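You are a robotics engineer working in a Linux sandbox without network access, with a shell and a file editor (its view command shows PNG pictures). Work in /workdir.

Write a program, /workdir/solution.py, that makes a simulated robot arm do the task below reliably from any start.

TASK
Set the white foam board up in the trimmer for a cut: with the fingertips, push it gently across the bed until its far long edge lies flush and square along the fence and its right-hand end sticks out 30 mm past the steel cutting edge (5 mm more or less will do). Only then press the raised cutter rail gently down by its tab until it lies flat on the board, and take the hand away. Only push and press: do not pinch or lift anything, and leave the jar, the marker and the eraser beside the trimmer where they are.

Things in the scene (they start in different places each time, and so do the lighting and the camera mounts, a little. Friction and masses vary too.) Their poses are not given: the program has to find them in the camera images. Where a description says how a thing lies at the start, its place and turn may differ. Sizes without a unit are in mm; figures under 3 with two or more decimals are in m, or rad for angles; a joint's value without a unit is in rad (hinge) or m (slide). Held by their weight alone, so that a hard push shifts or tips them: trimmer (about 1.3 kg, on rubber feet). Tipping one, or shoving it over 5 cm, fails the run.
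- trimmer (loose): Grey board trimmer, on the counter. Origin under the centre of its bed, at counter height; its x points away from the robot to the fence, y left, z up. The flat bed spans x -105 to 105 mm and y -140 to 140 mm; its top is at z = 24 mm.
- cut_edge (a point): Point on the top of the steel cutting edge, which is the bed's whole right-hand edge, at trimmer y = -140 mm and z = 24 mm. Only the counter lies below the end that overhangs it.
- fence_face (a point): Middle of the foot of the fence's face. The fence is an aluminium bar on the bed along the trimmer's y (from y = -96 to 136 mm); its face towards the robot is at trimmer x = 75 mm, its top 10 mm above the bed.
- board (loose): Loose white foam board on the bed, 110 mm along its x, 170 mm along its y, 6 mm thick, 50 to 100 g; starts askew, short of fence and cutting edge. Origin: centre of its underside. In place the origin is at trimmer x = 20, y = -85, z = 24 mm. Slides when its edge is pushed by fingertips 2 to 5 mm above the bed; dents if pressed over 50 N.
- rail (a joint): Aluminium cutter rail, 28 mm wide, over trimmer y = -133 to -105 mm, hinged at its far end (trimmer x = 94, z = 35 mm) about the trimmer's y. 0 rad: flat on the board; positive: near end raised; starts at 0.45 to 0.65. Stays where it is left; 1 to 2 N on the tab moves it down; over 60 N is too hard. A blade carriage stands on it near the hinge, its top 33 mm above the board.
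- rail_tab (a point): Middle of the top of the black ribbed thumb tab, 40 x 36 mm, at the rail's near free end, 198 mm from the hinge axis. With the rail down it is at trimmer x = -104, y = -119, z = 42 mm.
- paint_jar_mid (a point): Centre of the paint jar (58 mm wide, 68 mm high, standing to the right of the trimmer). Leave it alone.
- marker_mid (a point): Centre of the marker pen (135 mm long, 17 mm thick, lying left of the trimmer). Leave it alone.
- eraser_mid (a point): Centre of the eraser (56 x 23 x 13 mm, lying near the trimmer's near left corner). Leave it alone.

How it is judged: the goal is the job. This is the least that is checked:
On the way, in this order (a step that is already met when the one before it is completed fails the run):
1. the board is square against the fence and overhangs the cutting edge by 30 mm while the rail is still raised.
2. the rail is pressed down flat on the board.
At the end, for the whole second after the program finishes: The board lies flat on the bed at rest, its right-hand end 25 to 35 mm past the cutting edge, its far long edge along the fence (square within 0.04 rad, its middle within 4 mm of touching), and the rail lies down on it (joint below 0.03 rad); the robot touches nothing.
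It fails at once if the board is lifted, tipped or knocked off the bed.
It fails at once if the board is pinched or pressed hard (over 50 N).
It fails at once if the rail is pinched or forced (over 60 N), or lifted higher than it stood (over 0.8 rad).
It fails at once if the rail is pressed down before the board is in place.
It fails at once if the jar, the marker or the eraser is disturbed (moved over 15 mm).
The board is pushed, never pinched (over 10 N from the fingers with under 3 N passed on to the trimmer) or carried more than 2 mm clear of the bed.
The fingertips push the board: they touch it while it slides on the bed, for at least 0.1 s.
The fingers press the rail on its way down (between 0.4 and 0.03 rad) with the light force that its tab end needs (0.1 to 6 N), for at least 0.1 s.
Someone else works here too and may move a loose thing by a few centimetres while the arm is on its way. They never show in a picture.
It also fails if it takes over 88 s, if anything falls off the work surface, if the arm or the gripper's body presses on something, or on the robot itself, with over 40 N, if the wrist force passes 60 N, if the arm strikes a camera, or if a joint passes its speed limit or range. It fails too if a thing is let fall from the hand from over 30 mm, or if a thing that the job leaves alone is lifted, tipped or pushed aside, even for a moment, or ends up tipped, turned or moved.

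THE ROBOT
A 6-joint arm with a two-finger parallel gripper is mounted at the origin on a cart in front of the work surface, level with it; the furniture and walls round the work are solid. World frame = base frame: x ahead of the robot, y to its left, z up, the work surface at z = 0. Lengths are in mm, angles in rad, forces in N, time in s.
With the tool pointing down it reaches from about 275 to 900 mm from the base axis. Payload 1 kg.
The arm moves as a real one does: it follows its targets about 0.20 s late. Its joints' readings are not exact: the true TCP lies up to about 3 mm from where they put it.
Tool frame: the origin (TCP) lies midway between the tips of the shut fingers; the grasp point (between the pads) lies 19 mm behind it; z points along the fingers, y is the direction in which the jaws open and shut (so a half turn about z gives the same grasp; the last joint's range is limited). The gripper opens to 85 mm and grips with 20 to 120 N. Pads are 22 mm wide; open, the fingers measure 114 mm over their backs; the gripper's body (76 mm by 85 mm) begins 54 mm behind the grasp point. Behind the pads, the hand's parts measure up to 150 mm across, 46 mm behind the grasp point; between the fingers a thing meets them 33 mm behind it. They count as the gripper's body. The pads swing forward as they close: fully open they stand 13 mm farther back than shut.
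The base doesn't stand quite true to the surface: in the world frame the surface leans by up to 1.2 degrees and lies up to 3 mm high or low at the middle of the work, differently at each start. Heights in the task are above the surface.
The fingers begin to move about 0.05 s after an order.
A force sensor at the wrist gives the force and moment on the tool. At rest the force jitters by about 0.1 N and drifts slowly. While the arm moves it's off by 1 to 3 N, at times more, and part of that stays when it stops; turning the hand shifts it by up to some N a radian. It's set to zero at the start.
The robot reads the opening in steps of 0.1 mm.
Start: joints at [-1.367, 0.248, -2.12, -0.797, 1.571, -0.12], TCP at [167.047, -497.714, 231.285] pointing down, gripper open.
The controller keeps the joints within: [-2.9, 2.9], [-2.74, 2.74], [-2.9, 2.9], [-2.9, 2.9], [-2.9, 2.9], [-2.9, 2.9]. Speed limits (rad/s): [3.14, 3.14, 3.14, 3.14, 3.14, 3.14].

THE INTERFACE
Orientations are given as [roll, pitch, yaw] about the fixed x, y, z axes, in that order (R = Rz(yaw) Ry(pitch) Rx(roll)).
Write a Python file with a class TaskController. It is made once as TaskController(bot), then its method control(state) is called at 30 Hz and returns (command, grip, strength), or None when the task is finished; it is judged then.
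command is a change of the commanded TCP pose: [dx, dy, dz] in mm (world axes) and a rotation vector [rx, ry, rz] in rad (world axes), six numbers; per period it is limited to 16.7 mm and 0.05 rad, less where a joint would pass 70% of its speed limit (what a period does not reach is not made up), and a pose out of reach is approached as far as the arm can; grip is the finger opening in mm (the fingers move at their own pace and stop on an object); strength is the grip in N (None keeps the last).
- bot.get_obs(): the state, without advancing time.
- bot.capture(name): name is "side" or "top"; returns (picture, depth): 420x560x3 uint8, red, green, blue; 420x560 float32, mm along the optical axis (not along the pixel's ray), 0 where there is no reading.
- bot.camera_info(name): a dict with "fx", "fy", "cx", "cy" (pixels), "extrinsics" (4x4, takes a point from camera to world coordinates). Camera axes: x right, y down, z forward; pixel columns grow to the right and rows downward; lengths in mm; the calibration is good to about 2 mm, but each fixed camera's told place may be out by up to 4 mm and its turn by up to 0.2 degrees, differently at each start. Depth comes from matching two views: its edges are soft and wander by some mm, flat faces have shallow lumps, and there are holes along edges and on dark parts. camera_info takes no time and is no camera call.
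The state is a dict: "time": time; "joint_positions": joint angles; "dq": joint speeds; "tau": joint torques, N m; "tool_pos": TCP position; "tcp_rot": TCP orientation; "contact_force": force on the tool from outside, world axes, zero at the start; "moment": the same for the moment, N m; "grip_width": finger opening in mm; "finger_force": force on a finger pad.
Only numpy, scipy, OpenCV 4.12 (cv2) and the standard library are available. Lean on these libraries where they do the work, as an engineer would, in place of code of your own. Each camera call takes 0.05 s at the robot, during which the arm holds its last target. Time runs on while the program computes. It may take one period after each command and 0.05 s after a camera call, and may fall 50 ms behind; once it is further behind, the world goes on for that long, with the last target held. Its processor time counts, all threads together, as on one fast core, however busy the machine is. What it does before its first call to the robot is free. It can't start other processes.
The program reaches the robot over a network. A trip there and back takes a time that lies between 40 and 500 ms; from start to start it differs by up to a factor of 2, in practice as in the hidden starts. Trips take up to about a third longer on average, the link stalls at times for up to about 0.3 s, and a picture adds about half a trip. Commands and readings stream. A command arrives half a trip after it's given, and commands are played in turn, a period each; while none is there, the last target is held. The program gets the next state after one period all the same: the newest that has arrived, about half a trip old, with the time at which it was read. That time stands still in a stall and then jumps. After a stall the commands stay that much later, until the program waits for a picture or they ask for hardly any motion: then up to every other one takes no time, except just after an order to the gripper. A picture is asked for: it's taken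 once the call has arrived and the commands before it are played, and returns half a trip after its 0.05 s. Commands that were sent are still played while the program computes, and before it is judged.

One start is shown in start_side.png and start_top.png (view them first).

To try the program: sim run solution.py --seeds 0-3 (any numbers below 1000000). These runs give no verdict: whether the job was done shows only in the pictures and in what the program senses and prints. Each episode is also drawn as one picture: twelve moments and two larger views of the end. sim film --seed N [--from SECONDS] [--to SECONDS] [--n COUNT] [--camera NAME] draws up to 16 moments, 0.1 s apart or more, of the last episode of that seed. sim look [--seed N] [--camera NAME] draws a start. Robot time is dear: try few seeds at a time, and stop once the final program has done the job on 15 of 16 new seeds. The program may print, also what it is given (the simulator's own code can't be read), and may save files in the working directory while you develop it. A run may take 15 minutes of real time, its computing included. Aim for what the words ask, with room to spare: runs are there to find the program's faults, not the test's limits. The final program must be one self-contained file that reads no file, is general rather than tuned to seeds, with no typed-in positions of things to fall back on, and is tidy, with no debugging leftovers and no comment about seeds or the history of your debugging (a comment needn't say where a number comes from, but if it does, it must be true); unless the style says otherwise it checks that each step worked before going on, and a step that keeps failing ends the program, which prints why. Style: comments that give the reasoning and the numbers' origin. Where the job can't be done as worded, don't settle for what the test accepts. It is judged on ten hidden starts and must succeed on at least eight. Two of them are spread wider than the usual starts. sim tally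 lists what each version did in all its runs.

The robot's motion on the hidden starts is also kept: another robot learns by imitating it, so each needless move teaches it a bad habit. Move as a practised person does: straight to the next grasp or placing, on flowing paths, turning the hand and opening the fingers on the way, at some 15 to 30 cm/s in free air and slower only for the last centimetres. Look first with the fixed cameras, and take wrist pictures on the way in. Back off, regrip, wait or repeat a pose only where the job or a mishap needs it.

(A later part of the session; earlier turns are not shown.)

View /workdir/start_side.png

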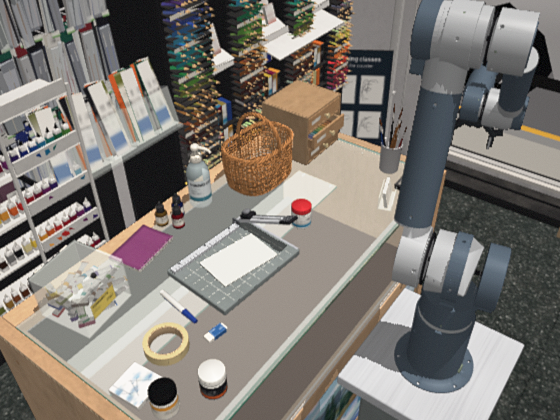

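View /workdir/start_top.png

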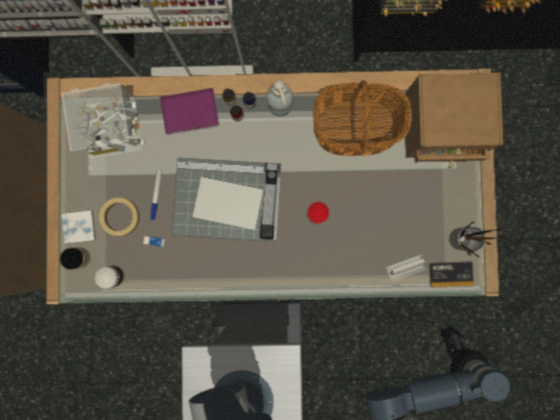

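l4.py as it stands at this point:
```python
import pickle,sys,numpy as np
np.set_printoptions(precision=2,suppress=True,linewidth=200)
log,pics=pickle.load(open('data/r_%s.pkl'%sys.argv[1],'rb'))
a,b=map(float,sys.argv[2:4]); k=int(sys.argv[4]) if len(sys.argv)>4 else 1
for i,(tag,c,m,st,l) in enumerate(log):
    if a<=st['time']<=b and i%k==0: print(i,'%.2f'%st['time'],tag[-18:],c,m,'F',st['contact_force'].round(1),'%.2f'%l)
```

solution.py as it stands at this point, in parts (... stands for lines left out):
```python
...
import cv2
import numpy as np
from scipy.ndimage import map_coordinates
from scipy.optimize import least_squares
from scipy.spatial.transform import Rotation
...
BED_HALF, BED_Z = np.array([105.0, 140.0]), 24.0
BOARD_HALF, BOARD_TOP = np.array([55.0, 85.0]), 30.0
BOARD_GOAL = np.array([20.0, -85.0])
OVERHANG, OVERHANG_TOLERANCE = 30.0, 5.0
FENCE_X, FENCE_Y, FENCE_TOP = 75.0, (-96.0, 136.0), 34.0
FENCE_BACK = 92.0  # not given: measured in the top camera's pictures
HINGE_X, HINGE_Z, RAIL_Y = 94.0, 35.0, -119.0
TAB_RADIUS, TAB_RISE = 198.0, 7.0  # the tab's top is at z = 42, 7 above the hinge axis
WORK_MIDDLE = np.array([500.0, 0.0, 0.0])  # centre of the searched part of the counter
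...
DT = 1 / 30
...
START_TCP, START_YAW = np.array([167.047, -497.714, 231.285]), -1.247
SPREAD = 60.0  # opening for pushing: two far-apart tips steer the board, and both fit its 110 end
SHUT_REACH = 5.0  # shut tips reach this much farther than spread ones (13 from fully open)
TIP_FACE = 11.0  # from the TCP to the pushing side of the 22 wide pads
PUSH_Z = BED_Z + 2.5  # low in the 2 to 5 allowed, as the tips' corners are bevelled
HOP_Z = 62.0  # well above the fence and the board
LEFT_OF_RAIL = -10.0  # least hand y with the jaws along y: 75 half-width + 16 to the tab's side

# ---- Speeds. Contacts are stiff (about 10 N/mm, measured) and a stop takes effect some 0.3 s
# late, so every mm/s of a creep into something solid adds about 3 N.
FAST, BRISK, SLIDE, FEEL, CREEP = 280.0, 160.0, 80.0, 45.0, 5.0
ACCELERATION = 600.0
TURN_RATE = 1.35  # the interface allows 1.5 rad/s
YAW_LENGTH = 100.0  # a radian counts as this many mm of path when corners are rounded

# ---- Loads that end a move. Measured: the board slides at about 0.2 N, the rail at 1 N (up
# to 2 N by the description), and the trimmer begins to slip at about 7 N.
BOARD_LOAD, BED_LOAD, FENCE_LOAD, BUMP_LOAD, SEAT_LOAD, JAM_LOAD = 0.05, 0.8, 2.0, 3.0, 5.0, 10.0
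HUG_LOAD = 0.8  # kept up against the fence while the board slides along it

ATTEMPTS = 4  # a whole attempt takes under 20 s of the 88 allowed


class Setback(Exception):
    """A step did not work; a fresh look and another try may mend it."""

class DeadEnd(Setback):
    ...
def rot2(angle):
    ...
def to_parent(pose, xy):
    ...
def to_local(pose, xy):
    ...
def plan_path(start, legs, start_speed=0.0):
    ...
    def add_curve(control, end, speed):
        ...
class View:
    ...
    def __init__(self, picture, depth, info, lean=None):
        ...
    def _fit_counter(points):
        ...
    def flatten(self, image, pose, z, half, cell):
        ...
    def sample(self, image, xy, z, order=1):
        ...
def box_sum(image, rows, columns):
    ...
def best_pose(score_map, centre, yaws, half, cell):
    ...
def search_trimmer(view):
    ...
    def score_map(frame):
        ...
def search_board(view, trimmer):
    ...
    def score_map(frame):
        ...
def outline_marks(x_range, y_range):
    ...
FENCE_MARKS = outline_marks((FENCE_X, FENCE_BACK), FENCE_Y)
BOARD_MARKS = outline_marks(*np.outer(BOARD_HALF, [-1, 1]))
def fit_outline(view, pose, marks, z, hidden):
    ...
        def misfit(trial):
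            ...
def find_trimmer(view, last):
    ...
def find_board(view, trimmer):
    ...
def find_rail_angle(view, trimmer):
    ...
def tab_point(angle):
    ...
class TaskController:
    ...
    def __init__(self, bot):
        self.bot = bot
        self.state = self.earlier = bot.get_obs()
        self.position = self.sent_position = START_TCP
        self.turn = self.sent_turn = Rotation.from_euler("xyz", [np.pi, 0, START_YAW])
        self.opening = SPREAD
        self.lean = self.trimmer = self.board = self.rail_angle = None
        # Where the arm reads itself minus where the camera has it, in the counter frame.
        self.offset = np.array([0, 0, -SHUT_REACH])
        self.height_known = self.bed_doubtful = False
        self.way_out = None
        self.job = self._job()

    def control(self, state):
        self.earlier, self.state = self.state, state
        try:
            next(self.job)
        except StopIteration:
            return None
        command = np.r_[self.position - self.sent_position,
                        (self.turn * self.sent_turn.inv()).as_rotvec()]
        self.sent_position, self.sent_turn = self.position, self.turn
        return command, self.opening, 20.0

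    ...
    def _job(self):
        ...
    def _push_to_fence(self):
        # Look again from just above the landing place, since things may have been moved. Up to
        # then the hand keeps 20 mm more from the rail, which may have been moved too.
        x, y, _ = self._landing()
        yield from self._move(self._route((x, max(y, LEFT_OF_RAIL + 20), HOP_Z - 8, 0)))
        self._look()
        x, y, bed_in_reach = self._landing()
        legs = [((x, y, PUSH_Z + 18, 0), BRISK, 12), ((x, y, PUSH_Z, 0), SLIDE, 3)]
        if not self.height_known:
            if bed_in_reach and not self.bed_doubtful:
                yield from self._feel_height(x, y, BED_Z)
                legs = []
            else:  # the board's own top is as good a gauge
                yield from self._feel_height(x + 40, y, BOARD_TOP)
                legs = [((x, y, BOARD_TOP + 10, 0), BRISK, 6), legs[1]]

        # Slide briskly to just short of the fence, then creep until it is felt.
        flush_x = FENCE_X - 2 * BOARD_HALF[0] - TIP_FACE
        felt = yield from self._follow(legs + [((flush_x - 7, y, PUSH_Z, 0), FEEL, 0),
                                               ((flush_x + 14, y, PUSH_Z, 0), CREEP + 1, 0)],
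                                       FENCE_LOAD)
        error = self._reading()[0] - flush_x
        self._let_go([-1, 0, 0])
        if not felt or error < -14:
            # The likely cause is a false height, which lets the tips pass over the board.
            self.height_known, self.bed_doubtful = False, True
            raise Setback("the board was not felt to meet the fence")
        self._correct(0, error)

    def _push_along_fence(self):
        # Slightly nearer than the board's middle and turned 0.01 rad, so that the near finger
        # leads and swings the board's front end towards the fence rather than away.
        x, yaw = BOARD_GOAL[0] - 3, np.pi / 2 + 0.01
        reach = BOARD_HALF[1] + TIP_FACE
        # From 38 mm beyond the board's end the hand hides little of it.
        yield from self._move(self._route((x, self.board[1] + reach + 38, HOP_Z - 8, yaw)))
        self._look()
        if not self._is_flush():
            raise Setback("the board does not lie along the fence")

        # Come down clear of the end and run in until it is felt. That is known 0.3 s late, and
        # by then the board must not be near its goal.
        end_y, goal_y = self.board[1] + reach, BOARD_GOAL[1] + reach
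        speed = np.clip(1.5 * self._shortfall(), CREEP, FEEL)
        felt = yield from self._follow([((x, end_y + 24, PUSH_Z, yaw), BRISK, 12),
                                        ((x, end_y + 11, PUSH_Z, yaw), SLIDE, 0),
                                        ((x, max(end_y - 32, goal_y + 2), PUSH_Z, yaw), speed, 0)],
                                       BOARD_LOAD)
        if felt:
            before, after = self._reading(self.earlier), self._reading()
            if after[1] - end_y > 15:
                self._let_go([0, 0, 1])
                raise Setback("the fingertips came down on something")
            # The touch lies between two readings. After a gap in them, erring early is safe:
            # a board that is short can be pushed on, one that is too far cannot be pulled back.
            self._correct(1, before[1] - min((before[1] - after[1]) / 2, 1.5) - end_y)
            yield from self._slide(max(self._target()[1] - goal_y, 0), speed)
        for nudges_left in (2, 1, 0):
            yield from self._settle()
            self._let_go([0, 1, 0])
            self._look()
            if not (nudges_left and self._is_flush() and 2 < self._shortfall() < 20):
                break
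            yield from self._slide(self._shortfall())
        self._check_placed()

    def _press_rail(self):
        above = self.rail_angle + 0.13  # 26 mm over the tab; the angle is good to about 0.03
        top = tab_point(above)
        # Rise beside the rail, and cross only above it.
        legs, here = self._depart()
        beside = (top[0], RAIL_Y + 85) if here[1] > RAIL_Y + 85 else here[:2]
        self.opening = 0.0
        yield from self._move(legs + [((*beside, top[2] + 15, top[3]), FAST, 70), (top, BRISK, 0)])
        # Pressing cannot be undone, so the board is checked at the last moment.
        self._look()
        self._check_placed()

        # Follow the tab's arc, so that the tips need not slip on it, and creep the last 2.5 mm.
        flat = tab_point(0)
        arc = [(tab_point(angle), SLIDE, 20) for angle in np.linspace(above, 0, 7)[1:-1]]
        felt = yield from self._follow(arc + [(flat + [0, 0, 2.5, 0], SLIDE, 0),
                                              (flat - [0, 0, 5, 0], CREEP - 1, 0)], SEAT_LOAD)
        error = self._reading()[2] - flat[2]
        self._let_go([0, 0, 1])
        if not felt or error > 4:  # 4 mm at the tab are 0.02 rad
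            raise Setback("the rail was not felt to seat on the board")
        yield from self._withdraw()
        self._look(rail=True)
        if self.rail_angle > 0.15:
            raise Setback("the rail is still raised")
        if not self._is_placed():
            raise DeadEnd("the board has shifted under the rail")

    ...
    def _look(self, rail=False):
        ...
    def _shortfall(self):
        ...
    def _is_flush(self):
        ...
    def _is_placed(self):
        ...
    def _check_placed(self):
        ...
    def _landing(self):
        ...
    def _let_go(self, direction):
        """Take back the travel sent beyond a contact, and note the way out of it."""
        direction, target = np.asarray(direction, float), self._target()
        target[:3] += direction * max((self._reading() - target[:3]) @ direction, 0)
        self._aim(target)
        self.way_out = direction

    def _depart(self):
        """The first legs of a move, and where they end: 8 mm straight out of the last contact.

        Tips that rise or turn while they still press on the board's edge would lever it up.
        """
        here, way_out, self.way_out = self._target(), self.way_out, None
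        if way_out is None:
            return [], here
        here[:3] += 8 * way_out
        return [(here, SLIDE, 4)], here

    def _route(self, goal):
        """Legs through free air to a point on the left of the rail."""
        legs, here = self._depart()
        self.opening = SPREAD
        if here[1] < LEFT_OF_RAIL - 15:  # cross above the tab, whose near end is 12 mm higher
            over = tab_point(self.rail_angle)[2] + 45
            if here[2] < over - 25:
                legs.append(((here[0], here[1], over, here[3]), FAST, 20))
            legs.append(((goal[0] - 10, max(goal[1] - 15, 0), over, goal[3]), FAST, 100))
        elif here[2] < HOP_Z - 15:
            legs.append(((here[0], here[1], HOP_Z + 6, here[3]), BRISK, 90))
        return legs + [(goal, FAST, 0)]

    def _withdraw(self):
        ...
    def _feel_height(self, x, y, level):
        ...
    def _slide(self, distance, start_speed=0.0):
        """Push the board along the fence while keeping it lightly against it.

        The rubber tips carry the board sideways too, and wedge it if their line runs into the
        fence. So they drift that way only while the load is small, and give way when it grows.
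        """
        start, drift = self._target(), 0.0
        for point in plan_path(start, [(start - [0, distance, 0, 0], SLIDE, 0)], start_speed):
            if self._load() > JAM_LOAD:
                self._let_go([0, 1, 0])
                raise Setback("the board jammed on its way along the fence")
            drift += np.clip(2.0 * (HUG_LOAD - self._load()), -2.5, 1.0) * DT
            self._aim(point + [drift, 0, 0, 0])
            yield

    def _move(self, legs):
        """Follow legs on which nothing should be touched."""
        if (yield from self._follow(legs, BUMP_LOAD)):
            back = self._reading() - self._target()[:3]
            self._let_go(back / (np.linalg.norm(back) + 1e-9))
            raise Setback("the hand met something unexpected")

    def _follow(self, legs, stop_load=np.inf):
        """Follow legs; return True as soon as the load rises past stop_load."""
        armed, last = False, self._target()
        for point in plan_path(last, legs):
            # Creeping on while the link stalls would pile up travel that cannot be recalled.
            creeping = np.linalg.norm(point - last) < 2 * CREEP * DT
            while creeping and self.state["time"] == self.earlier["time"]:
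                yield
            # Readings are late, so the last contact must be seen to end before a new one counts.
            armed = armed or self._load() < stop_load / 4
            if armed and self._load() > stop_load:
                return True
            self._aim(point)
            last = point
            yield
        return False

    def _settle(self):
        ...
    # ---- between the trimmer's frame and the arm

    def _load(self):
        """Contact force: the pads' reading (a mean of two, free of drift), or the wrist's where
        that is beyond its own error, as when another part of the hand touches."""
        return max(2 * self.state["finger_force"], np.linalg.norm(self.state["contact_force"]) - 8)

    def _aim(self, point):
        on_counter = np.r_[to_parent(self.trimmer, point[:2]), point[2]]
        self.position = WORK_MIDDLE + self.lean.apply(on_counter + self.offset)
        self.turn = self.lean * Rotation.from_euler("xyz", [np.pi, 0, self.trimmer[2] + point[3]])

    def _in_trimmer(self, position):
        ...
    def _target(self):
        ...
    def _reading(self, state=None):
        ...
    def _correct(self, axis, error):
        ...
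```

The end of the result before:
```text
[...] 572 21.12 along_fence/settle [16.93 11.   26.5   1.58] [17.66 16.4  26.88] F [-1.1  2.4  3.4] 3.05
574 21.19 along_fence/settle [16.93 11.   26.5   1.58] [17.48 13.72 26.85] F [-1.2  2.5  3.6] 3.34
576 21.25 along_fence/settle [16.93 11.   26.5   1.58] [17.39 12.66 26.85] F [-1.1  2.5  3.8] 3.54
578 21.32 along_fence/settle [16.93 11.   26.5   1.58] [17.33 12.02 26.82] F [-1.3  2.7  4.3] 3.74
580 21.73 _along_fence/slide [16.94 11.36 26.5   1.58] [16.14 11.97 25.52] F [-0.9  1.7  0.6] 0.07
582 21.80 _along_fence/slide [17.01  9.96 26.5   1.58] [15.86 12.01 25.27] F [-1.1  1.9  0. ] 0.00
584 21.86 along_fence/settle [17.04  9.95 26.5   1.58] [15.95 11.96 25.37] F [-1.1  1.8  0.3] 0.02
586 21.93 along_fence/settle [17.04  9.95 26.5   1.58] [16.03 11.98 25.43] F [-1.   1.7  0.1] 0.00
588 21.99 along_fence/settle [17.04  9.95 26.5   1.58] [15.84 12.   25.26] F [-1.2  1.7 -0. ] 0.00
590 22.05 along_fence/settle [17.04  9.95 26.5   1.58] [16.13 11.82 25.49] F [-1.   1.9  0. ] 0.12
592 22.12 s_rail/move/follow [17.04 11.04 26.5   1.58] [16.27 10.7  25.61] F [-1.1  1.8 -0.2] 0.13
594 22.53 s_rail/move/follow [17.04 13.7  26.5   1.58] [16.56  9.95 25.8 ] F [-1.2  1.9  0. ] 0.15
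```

```bash
cd /workdir; cat > ed.py <<'E'
s=open('solution.py').read()
def rep(a,b):
    global s
    assert s.count(a)==1,(s.count(a),a); s=s.replace(a,b)
rep('''        self.opening = SPREAD
        self.lean =''','''        self.opening = self.sent_opening = SPREAD
        self.force_zero = np.zeros(3)
        self.lean =''')
rep('''        try:
            next(self.job)''','''        if self._load() < 0.4:  # the wrist sensor drifts, so it is zeroed while the pads are free
            self.force_zero += 0.3 * (state["contact_force"] - self.force_zero)
        try:
            next(self.job)''')
rep('''        return command, self.opening, 20.0''','''        # The tips swing forward as they close, so they only move when well above the bed.
        if self.trimmer is not None and self._reading()[2] > HOP_Z:
            self.sent_opening = self.opening
        return command, self.sent_opening, 20.0''')
rep('''                                       FENCE_LOAD)
        error = self._reading()[0] - flush_x
        self._let_go([-1, 0, 0])''','''                                       FENCE_LOAD, self._fence_load)
        error = self._reading()[0] - flush_x
        self._let_go(OFF_NEAR_EDGE)''')
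s=s.replace("self._let_go([0, 1, 0])","self._let_go(OFF_LEFT_END)").replace("self._let_go([0, 0, 1])","self._let_go(UP)")
rep('''
# ---- Speeds.''','''# Ways out of a contact. The bevelled tips meet the board's top edge at about 45 degrees and the
# arm dips by 2 to 3 mm when it reverses (both measured), so a level retreat would drag the board.
UP, OFF_NEAR_EDGE, OFF_LEFT_END = (0, 0, 1), (-0.6, 0, 0.8), (0, 0.6, 0.8)

# ---- Speeds.''')
rep("0.05, 0.8, 2.0, 3.0, 5.0, 10.0\nHUG_LOAD = 0.8  # kept up against the fence while the board slides along it\n","0.05, 0.8, 1.3, 3.0, 5.0, 12.0\n")
rep('''        direction, target = np.asarray(direction, float), self._target()
        target[:3] += direction * max((self._reading() - target[:3]) @ direction, 0)
''','''        direction, target = np.asarray(direction, float), self._target()
        beyond = (self._reading() - target[:3]) * direction > 0
        target[:3] = np.where(beyond, self._reading(), target[:3])
''')
rep('''        Tips that rise or turn while they still press on the board's edge would lever it up.''','''        Tips that turn while they still press on the board's edge would lever it over the fence.''')
rep("here[:3] += 8 * way_out","here[:3] += 10 * way_out"); rep("8 mm straight out","10 mm straight out")
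rep('''        fence. So they drift that way only while the load is small, and give way when it grows.
        """
        start, drift = self._target(), 0.0''','''        fence or they sink. So they drift to the fence at 1 mm/s only while the load is small.
        As it grows they rise, by 1.2 mm at most, which lets them slip, and then they give way.
        """
        start, drift, rise = self._target(), 0.0, 0.0''')
rep('''            drift += np.clip(2.0 * (HUG_LOAD - self._load()), -2.5, 1.0) * DT
            self._aim(point + [drift, 0, 0, 0])''','''            drift += np.interp(self._load(), [0.5, 1, 3, 4], [1, 0, 0, -2.5]) * DT
            rise += np.interp(self._load(), [0.5, 2], [0, 2.5]) * DT
            self._aim(point + [drift, 0, min(rise, 1.2), 0])''')
rep('''    def _follow(self, legs, stop_load=np.inf):
        """Follow legs; return True as soon as the load rises past stop_load."""
''','''    def _follow(self, legs, stop_load=np.inf, gauge=None):
        """Follow legs; return True as soon as the load, or another gauge, rises past stop_load."""
        gauge = gauge or self._load
''')
rep("if armed and self._load() > stop_load:","if armed and gauge() > stop_load:")
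rep('''    def _aim(self, point):''','''    def _fence_load(self):
        """The force against a push to the fence, less the board's friction (about 0.3, measured)
        from the tips pressing down on its edge."""
        force = self.state["contact_force"] - self.force_zero
        against = -(force[:2] @ rot2(self.trimmer[2]))[0] - 0.45 * abs(force[2])
        return max(min(against, self._load()), self._load() - JAM_LOAD)

    def _aim(self, point):''')
rep('''            yield from self._settle()
            self._let_go(OFF_LEFT_END)
''','''            yield from self._settle()
            self.way_out = np.array(OFF_LEFT_END)
''')
rep("2 < self._shortfall() < 20","2.5 < self._shortfall() < 20")
open('solution.py','w').write(s)
h=open('hooks.txt').read()
h=h.replace("            print('; '.join(ev));","""            for nm in('to_fence/follow','slide'):
                z=[l[2][2]-24 for l in s.log if nm in l[0] and 0.03<l[4]<1.5][1:]
                if z: print(nm,'clear %.1f..%.1f'%(min(z),max(z)),end='; ')
            print('; '.join(ev));""")
open('hooks.txt','w').write(h)
E
python3 ed.py; cat solution.py hooks.txt > dev.py; sim run dev.py --seeds 0-3
```

```text
seed 0: ran (19.13 s, 0.46 s of it while the program computed)
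  peaks (forces smoothed over 0.04 s; joint_speed as a share of its limit): {'wrist_N': 13.23, 'joint_speed': 0.37}
  printed:
    0.0 look [  7.649 -65.529  -0.197] [-4.335 28.764  0.073] rail 0.55
    3.1 look [  7.657 -65.528  -0.196] [-4.339 28.742  0.073] 
    4.3 corr z 5.3
    6.2 corr x -3.0
    8.0 look [  8.011 -66.043  -0.198] [18.382 24.941  0.006] 
    9.5 corr y -3.1
    11.3 look [  7.986 -65.864  -0.192] [ 18.327 -88.31   -0.004] 
    13.2 look [  7.906 -65.872  -0.193] [ 18.441 -87.949  -0.008] 
    17.3 look [  7.904 -65.769  -0.193] [ 18.645 -88.07   -0.003] rail 0.01
    Done: the rail is down and the board overhangs by 33.1 mm.
    id 25006
    to_fence/follow clear 2.2..2.5; slide clear 1.1..2.5; 4.3s 13.2N push_to_fence/feel_height; 6.2s 5.1N push_along_fence/move/follow; 16.1s 10.8N press_rail/follow
    seat z -0.15065308902692465
seed 1: ran (22.15 s, 0.56 s of it while the program computed)
  peaks (forces smoothed over 0.04 s; joint_speed as a share of its limit): {'wrist_N': 20.27, 'joint_speed': 0.36}
  printed:
    0.0 look [ 53.566 -16.641   0.181] [-12.667   5.602  -0.032] rail 0.53
    3.3 look [ 53.598 -16.753   0.181] [-12.875   5.773  -0.034] 
    5.2 corr z 1.1
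    8.4 corr x 3.4
    10.3 look [ 53.992 -16.132   0.182] [19.248  7.874 -0.001] 
    11.9 corr y -3.5
    13.4 look [ 54.195 -17.005   0.186] [ 18.706 -81.96   -0.003] 
    14.1 look [ 54.049 -16.877   0.185] [ 18.856 -85.363  -0.002] 
    16.1 look [ 54.085 -16.98    0.186] [ 18.95  -85.768   0.005] 
    20.1 look [ 54.03  -16.741   0.186] [ 18.614 -85.928  -0.001] rail -0.02
    Done: the rail is down and the board overhangs by 30.9 mm.
    id 46960
    to_fence/follow clear 2.2..3.5; slide clear 2.7..3.2; 5.2s 15.2N push_to_fence/feel_height; 7.1s 20.3N push_to_fence/follow; 12.7s 2.6N push_along_fence/slide; 18.9s 14.6N press_rail/follow
    seat z 0.4446307696466647
seed 2: ran (20.2 s, 0.49 s of it while the program computed)
  peaks (forces smoothed over 0.04 s; joint_speed as a share of its limit): {'wrist_N': 13.2, 'joint_speed': 0.38}
  printed:
    0.0 look [ 35.453 -11.343  -0.164] [-18.993  20.935  -0.096] rail 0.47
    3.3 look [ 35.496 -11.171  -0.164] [-19.107  20.699  -0.095] 
    5.0 corr z 2.6
    7.2 corr x -3.4
    9.1 look [ 35.695 -10.786  -0.165] [18.776 24.316  0.002] 
    10.7 corr y -2.6
    12.3 look [ 35.636 -11.514  -0.162] [ 19.369 -86.089   0.004] 
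    14.3 look [ 35.561 -11.35   -0.163] [ 19.004 -85.798  -0.004] 
    18.3 look [ 35.586 -11.12   -0.163] [ 19.061 -86.183  -0.003] rail -0.03
    Done: the rail is down and the board overhangs by 31.2 mm.
    id 28284
    to_fence/follow clear 2.1..2.5; slide clear 1.0..2.6; 5.0s 11.5N push_to_fence/feel_height; 7.2s 6.7N push_along_fence/move/follow; 11.7s 1.5N push_along_fence/slide; 17.0s 11.7N press_rail/follow
    seat z 0.33498769577713006
seed 3: ran (20.98 s, 0.47 s of it while the program computed)
  peaks (forces smoothed over 0.04 s; joint_speed as a share of its limit): {'wrist_N': 16.73, 'joint_speed': 0.4}
  printed:
    0.0 look [-11.989  24.367   0.03 ] [-16.742   4.524  -0.106] rail 0.58
    3.2 look [-11.975  24.364   0.03 ] [-16.988   4.509  -0.105] 
    5.2 corr z -0.5
    8.2 corr x 1.1
    10.0 look [-11.914  24.251   0.032] [19.377 10.626  0.006] 
    11.2 corr y 6.0
    12.8 look [-11.694  24.128   0.033] [ 19.404 -83.12    0.002] 
    14.7 look [-11.71   24.116   0.033] [ 19.01  -83.284   0.005] 
    19.0 look [-11.715  24.233   0.033] [ 19.225 -83.398   0.004] rail -0.02
    Done: the rail is down and the board overhangs by 28.4 mm.
    id 33199
    to_fence/follow clear 2.3..2.5; slide clear 2.2..3.1; 5.2s 11.6N push_to_fence/feel_height; 8.2s 6.3N push_to_fence/follow; 17.9s 16.2N press_rail/follow
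    seat z -0.31019105085151466
seed 0 drawn, picture: /workdir/pics/film_27_0.png
seed 1 drawn, picture: /workdir/pics/film_27_1.png
seed 2 drawn, picture: /workdir/pics/film_27_2.png
seed 3 drawn, picture: /workdir/pics/film_27_3.png
4 run
```

View /workdir/pics/film_27_0.png

```bash
cd /workdir; python3 l4.py 46960 6.8 8.9 2; echo; python3 l4.py 25006 8.9 12 2;  echo; python3 l4.py 25006 13 16.6 3
```

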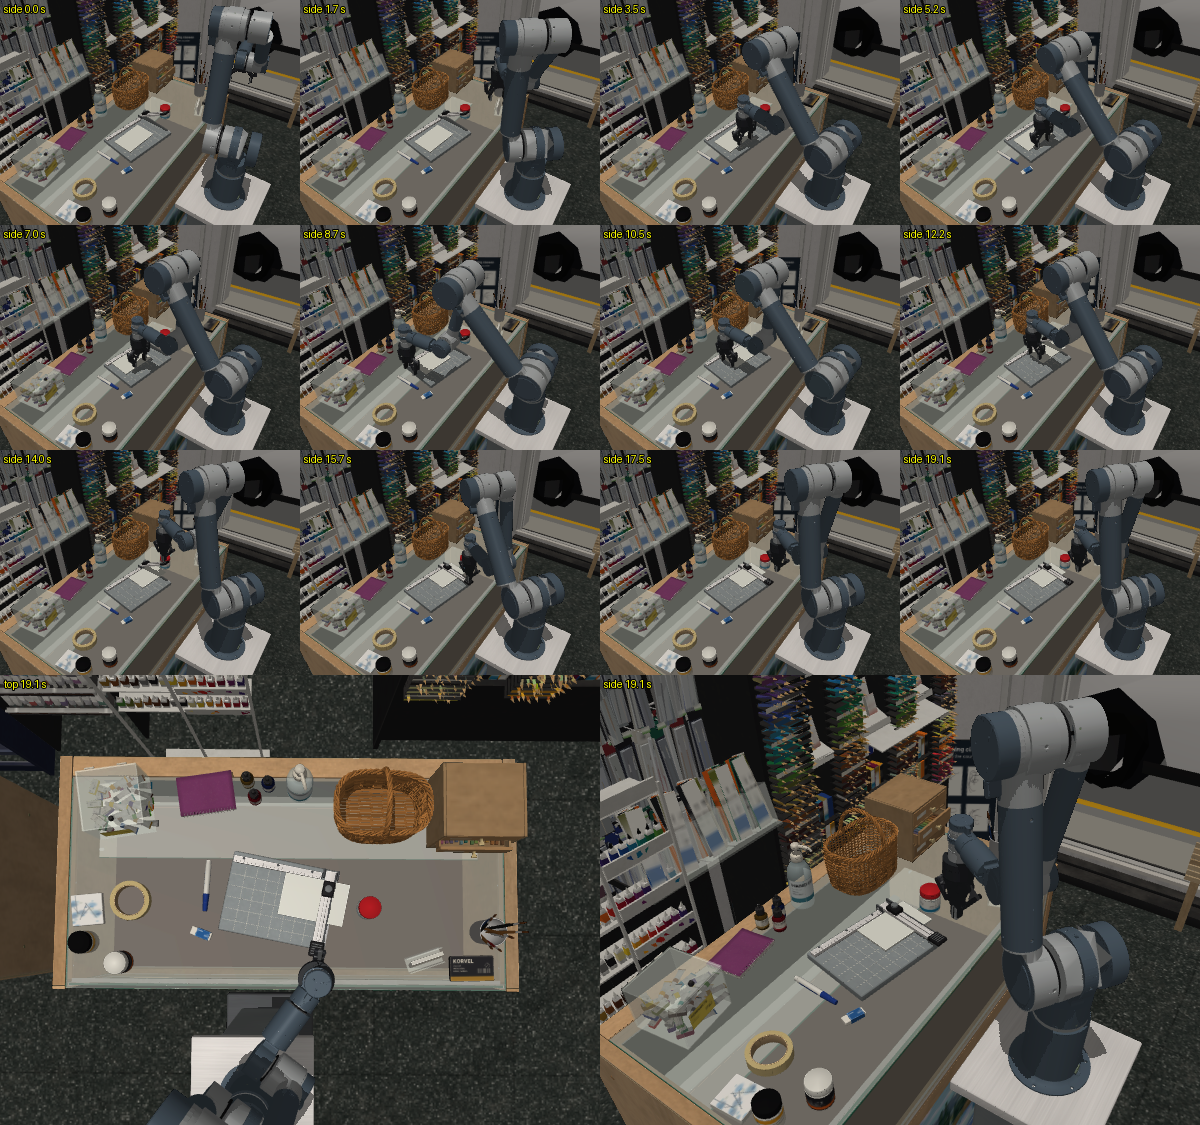

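```text
186 6.82 sh_to_fence/follow [-49.41   7.64  26.5    0.  ] [-51.49   7.51  27.43] F [ 0.2  1.4 -0.2] 0.11
188 6.89 sh_to_fence/follow [-49.01   7.64  26.5    0.  ] [-50.87   7.45  27.51] F [ 0.2  1.2 -0. ] 0.11
190 6.95 sh_to_fence/follow [-48.61   7.64  26.5    0.  ] [-50.43   7.47  27.48] F [0.1 1.4 0.2] 0.20
192 7.03 sh_to_fence/follow [-48.21   7.64  26.5    0.  ] [-49.98   7.48  27.33] F [-0.2  1.3  1.2] 1.09
194 7.08 sh_to_fence/follow [-47.81   7.64  26.5    0.  ] [-49.5    7.43  27.31] F [-0.2  1.3  1.9] 1.66
196 7.14 sh_to_fence/follow [-47.41   7.64  26.5    0.  ] [-49.21   7.41  27.24] F [-0.3  1.3  2.4] 2.14
198 7.19 sh_to_fence/follow [-47.01   7.64  26.5    0.  ] [-48.87   7.4   27.25] F [-0.7  1.3  2.9] 2.65
200 7.27 sh_to_fence/follow [-46.61   7.64  26.5    0.  ] [-48.5    7.39  27.17] F [-0.6  1.   3.6] 3.27
202 7.33 sh_to_fence/follow [-46.21   7.64  26.5    0.  ] [-48.11   7.35  27.16] F [-0.9  1.1  4.3] 3.78
204 7.39 sh_to_fence/follow [-45.81   7.64  26.5    0.  ] [-47.78   7.37  27.12] F [-1.   0.9  4.7] 4.22
206 7.48 sh_to_fence/follow [-45.41   7.64  26.5    0.  ] [-47.24   7.36  27.12] F [-1.2  1.1  5.5] 4.86
208 7.56 sh_to_fence/follow [-45.01   7.64  26.5    0.  ] [-46.83   7.35  27.06] F [-1.3  1.   5.5] 4.95
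210 7.62 sh_to_fence/follow [-44.61   7.64  26.5    0.  ] [-46.39   7.35  27.1 ] F [-1.3  1.1  5.5] 4.97
212 7.67 sh_to_fence/follow [-44.21   7.64  26.5    0.  ] [-46.12   7.35  27.08] F [-1.1  0.9  5.6] 4.98
214 7.74 sh_to_fence/follow [-43.81   7.64  26.5    0.  ] [-45.73   7.32  27.1 ] F [-1.1  1.   5.9] 4.98
216 7.82 sh_to_fence/follow [-43.41   7.64  26.5    0.  ] [-45.26   7.32  27.09] F [-1.2  1.1  5.9] 4.99
218 7.88 sh_to_fence/follow [-43.01   7.64  26.5    0.  ] [-44.89   7.35  27.06] F [-1.1  1.1  5.6] 4.99
220 7.95 sh_to_fence/follow [-42.61   7.64  26.5    0.  ] [-44.49   7.35  27.06] F [-1.   1.   5.7] 5.00
222 8.01 sh_to_fence/follow [-42.21   7.64  26.5    0.  ] [-44.12   7.33  27.07] F [-1.2  1.1  5.8] 5.01
224 8.09 sh_to_fence/follow [-41.81   7.64  26.5    0.  ] [-43.62   7.31  27.1 ] F [-1.2  1.   5.8] 5.01
226 8.14 sh_to_fence/follow [-41.41   7.64  26.5    0.  ] [-43.31   7.33  27.09] F [-1.1  1.1  5.8] 5.02
228 8.22 sh_to_fence/follow [-41.01   7.64  26.5    0.  ] [-42.95   7.32  27.06] F [-1.6  1.1  6.1] 5.84
230 8.29 sh_to_fence/follow [-40.61   7.64  26.5    0.  ] [-42.74   7.26  27.04] F [-3.1  0.8  7.7] 7.78
232 8.35 sh_to_fence/follow [-40.21   7.64  26.5    0.  ] [-42.72   7.23  26.98] F [-4.3  0.6  8.9] 9.59
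234 8.42 sh_to_fence/follow [-39.81   7.64  26.5    0.  ] [-42.63   7.22  26.92] F [-5.8  0.5 10.6] 11.72
236 8.49 _fence/move/follow [-46.8    7.64  27.99   0.  ] [-45.97   7.24  26.89] F [-7.5  0.5 12.2] 14.24
238 8.56 _fence/move/follow [-49.2    7.64  31.19   0.  ] [-45.94   7.2   26.84] F [-9.3  0.3 13.9] 16.54
240 8.62 _fence/move/follow [-51.68   7.64  36.1    0.  ] [-45.93   7.2   26.77] F [-10.8   0.2  15.6] 18.91
242 8.68 _fence/move/follow [-52.     7.64  42.31   0.  ] [-45.88   7.2   26.74] F [-11.8   0.2  16.5] 20.29
244 8.72 _fence/move/follow [-52.     7.64  49.04   0.  ] [-45.86   7.19  26.78] F [-11.7   0.2  16.6] 20.15
246 8.80 _fence/move/follow [-51.9    7.83  53.35   0.  ] [-45.95   7.23  26.85] F [-8.  -0.3 12.9] 15.32
248 8.85 _fence/move/follow [-51.01   9.52  56.84   0.02] [-46.38   7.53  27.38] F [ 0.1 -1.   1.5] 1.62

244 8.93 along_fence/follow [ 17.   127.03  26.5    1.58] [ 17.66 152.18  37.14] F [-1.6 -2.7  0.2] 0.00
246 8.99 along_fence/follow [ 17.   124.03  26.5    1.58] [ 16.84 146.97  31.91] F [-1.6 -3.1 -0.1] 0.00
248 9.06 along_fence/follow [ 17.   121.03  26.5    1.58] [ 16.8  141.82  29.13] F [-1.8 -3.  -0.4] 0.00
250 9.12 along_fence/follow [ 17.   118.03  26.5    1.58] [ 17.17 137.2   27.99] F [-1.2 -2.9  0.1] 0.00
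252 9.20 along_fence/follow [ 17.   115.03  26.5    1.58] [ 17.38 132.89  27.45] F [-1.2 -3.  -0.3] 0.00
254 9.26 along_fence/follow [ 17.   112.03  26.5    1.58] [ 17.45 129.79  27.25] F [-1.3 -2.7 -0. ] 0.00
256 9.32 along_fence/follow [ 17.   109.03  26.5    1.58] [ 17.4  126.97  27.09] F [-1.3 -2.7 -0.2] 0.00
258 9.40 along_fence/follow [ 17.   106.03  26.5    1.58] [ 17.34 123.07  26.91] F [-1.6 -2.7  0.3] 0.00
260 9.45 along_fence/follow [ 17.   103.03  26.5    1.58] [ 17.22 120.73  26.72] F [-1.3 -2.6  0.1] 0.00
262 9.50 along_fence/follow [ 17.   100.03  26.5    1.58] [ 17.13 118.55  26.6 ] F [-1.5 -2.5 -0. ] 0.01
264 9.59 _along_fence/slide [17.07 98.85 26.5   1.58] [ 17.11 117.53  26.43] F [-0.8 -2.5  0.4] 0.21
266 9.66 _along_fence/slide [17.13 93.52 26.5   1.58] [ 16.91 114.49  26.16] F [-1.  -2.8  0.3] 0.19
268 9.73 _along_fence/slide [17.2  88.18 26.5   1.58] [ 16.82 111.05  25.97] F [-1.2 -2.5  0. ] 0.20
270 9.77 _along_fence/slide [17.27 82.85 26.5   1.58] [ 16.77 109.57  25.88] F [-1.4 -2.3  0.2] 0.20
272 9.86 _along_fence/slide [17.33 77.52 26.5   1.58] [ 16.65 105.21  25.64] F [-1.5 -2.3  0.2] 0.21
274 9.92 _along_fence/slide [17.4  72.18 26.5   1.58] [ 16.59 101.72  25.49] F [-1.3 -2.  -0.1] 0.21
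276 9.99 _along_fence/slide [17.47 66.85 26.5   1.58] [16.52 96.52 25.19] F [-1.6 -1.8 -0.2] 0.20
278 10.07 _along_fence/slide [17.53 61.52 26.5   1.58] [16.48 90.9  25.16] F [-1.3 -2.2 -0.6] 0.11
280 10.12 _along_fence/slide [17.6  56.18 26.5   1.58] [16.73 86.41 25.44] F [-1.1 -2.2 -0.6] 0.11
282 10.20 _along_fence/slide [17.67 50.85 26.5   1.58] [17.04 80.57 25.83] F [-1.5 -2.2 -0.4] 0.11
284 10.26 _along_fence/slide [17.73 45.52 26.5   1.58] [17.25 75.96 26.05] F [-1.8 -2.3 -0.5] 0.11
286 10.33 _along_fence/slide [17.8  40.18 26.5   1.58] [17.38 70.03 26.22] F [-1.1 -2.6 -0.4] 0.11
288 10.39 _along_fence/slide [17.87 34.85 26.5   1.58] [17.48 65.43 26.32] F [-1.3 -2.3 -0.4] 0.11
290 10.45 _along_fence/slide [17.93 29.52 26.5   1.58] [17.57 60.75 26.36] F [-1.4 -2.1 -0.4] 0.11
292 10.53 _along_fence/slide [18.   24.18 26.5   1.58] [17.71 54.8  26.46] F [-1.3 -2.6  0.1] 0.11
294 10.60 _along_fence/slide [18.04 18.85 26.52  1.58] [17.84 49.16 26.5 ] F [-0.7 -1.3  0. ] 0.95
296 10.65 _along_fence/slide [18.09 13.89 26.54  1.58] [17.88 44.89 26.52] F [-1.  -2.7  0.3] 0.73
298 10.72 _along_fence/slide [18.15 11.3  26.54  1.58] [17.93 38.74 26.52] F [-1.1 -3.   0.1] 0.06
300 10.80 along_fence/settle [18.19 11.   26.54  1.58] [17.99 32.81 26.53] F [-1.8 -2.9  0.1] 0.17
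302 10.87 along_fence/settle [18.19 11.   26.54  1.58] [18.05 27.47 26.52] F [-1.7 -2.7 -0.1] 0.17
304 10.93 along_fence/settle [18.19 11.   26.54  1.58] [18.07 22.8  26.5 ] F [-1.2 -3.  -0.4] 0.13
306 10.98 along_fence/settle [18.19 11.   26.54  1.58] [18.1  18.64 26.5 ] F [-1.3 -3.  -0.2] 0.13
308 11.06 along_fence/settle [18.19 11.   26.54  1.58] [18.13 14.95 26.51] F [-1.3 -2.8 -0.1] 0.14
310 11.12 along_fence/settle [18.19 11.   26.54  1.58] [18.16 13.18 26.5 ] F [-1.6 -2.8 -0.2] 0.13
312 11.19 along_fence/settle [18.19 11.   26.54  1.58] [18.18 12.22 26.54] F [-1.6 -2.5 -0.3] 0.13
314 11.27 s_rail/move/follow [18.31 10.93 26.81  1.58] [18.34 11.49 26.55] F [-1.5 -2.5 -0.2] 0.12
316 11.61 s_rail/move/follow [18.31 12.53 28.94  1.58] [18.29 10.89 26.54] F [-1.5 -2.5 -0.3] 0.12
318 11.67 s_rail/move/follow [18.22 15.23 32.8   1.58] [18.32 10.84 26.54] F [-1.5 -2.6 -0.2] 0.12
320 11.74 s_rail/move/follow [17.18 15.87 36.69  1.58] [18.31 10.8  26.6 ] F [-1.4 -2.7 -0.5] 0.09
322 11.82 s_rail/move/follow [14.85 14.37 41.5   1.57] [18.67 10.79 27.62] F [-1.6 -2.8 -0.6] 0.00
324 11.88 s_rail/move/follow [11.35 11.98 48.54  1.57] [19.45 10.71 29.63] F [-1.5 -3.3 -0.3] 0.00
326 11.95 s_rail/move/follow [ 6.72  8.82 57.87  1.57] [19.24 11.98 32.38] F [-0.6 -2.8 -0.4] 0.00

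360 13.08 s_rail/move/follow [ -56.1  -118.17  169.46    1.57] [-55.05 -78.89 176.28] F [-0.5 -2.7 -0.2] 0.00
363 13.17 press_rail/follow [ -56.16 -119.01  169.05    1.57] [-56.31 -90.92 175.53] F [-1.  -3.   1.1] 0.00
366 13.57 press_rail/follow [ -59.21 -119.01  165.1     1.57] [ -56.52 -117.45  169.45] F [-1.5 -2.5 -0.1] 0.00
369 13.64 press_rail/follow [ -64.04 -119.    158.72    1.57] [ -56.34 -118.08  169.38] F [-1.4 -2.7 -0.2] 0.00
372 13.77 press_rail/follow [ -68.73 -119.    152.24    1.57] [ -55.19 -119.29  169.3 ] F [-0.8 -2.9  0.8] 0.00
375 13.85 press_rail/follow [ -73.22 -119.    145.62    1.57] [ -57.27 -119.49  166.43] F [-1.3 -2.7  0.5] 0.00
378 13.96 press_rail/follow [ -77.38 -119.    138.79    1.57] [ -62.65 -119.16  159.73] F [-2.1 -2.8  0.5] 0.00
381 14.05 press_rail/follow [ -81.23 -119.    131.78    1.57] [ -66.79 -119.15  154.01] F [-1.6 -2.3  0. ] 0.00
384 14.17 press_rail/follow [ -84.8  -119.    124.62    1.57] [ -71.24 -119.22  146.99] F [-1.5 -1.9  1.9] 1.14
387 14.26 press_rail/follow [ -88.07 -119.    117.32    1.57] [ -74.97 -119.25  140.77] F [-1.2 -2.4  1. ] 1.11
390 14.36 press_rail/follow [ -91.05 -119.    109.89    1.57] [ -78.78 -119.25  133.83] F [-1.2 -2.3  1.1] 1.09
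393 14.46 press_rail/follow [ -93.72 -119.    102.35    1.57] [ -82.29 -119.25  126.71] F [-1.2 -2.2  1.1] 1.08
396 14.56 press_rail/follow [ -96.09 -119.     94.71    1.57] [ -85.52 -119.29  119.45] F [-1.1 -2.2  1.1] 1.06
399 14.66 press_rail/follow [ -98.15 -119.     86.98    1.57] [ -88.47 -119.28  112.05] F [-1.6 -2.1  1. ] 1.06
402 14.76 press_rail/follow [ -99.89 -119.     79.18    1.57] [ -91.17 -119.3   104.51] F [-1.4 -1.9  1.3] 1.05
405 14.86 press_rail/follow [-101.35 -119.     71.31    1.57] [ -93.57 -119.27   96.81] F [-1.8 -2.   0.8] 1.04
408 14.97 press_rail/follow [-102.51 -119.     63.4     1.57] [ -95.82 -119.29   88.42] F [-1.7 -1.7  1.4] 1.03
411 15.05 press_rail/follow [-103.38 -119.     55.44    1.57] [ -97.28 -119.3    81.89] F [-1.8 -2.   1.5] 1.03
414 15.16 press_rail/follow [-103.96 -119.     49.85    1.57] [ -98.89 -119.29   73.33] F [-2.  -1.3  1. ] 1.02
417 15.25 press_rail/follow [-104.   -119.     49.02    1.57] [ -99.99 -119.31   66.04] F [-1.4 -1.3  1. ] 1.02
420 15.36 press_rail/follow [-104.   -119.     48.76    1.57] [-100.95 -119.3    57.79] F [-0.7 -2.   0.4] 0.96
423 15.45 press_rail/follow [-104.   -119.     48.36    1.57] [-101.65 -119.49   53.17] F [-0.2 -2.3  0.7] 0.90
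426 15.57 press_rail/follow [-104.   -119.     47.96    1.57] [-102.56 -119.55   50.61] F [-0.4 -3.   0.7] 0.88
429 15.67 press_rail/follow [-104.   -119.     47.56    1.57] [-102.98 -119.51   49.7 ] F [-0.3 -3.1  0.7] 0.87
432 15.77 press_rail/follow [-104.   -119.     47.16    1.57] [-103.3  -119.4    49.06] F [-0.4 -3.1  0.9] 0.87
435 15.85 press_rail/follow [-104.   -119.     46.76    1.57] [-103.5  -119.31   48.56] F [-0.5 -3.   0.8] 0.87
438 15.96 press_rail/follow [-104.   -119.     46.36    1.57] [-103.7  -119.26   47.96] F [-0.6 -3.   0.8] 0.88
441 16.06 press_rail/follow [-104.   -119.     45.96    1.57] [-103.77 -119.24   47.49] F [-0.4 -3.2  1.1] 1.10
444 16.16 press_rail/follow [-104.   -119.     45.56    1.57] [-103.81 -119.21   47.14] F [-0.9 -2.8  2.2] 2.31
447 16.25 il/withdraw/follow [-104.   -119.     47.32    1.57] [-103.75 -119.26   46.97] F [-2.3 -2.2  5.5] 5.59
450 16.36 il/withdraw/follow [-104.   -119.     52.31    1.57] [-103.72 -119.26   46.9 ] F [-3.7 -1.3  9.4] 9.42
453 16.40 il/withdraw/follow [-104.   -119.     62.83    1.57] [-103.74 -119.27   46.85] F [-4.5 -1.  10.8] 10.76
456 16.57 il/withdraw/follow [-104.   -119.     79.33    1.57] [-103.95 -119.19   47.1 ] F [-0.7 -2.9  0. ] 0.00
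```

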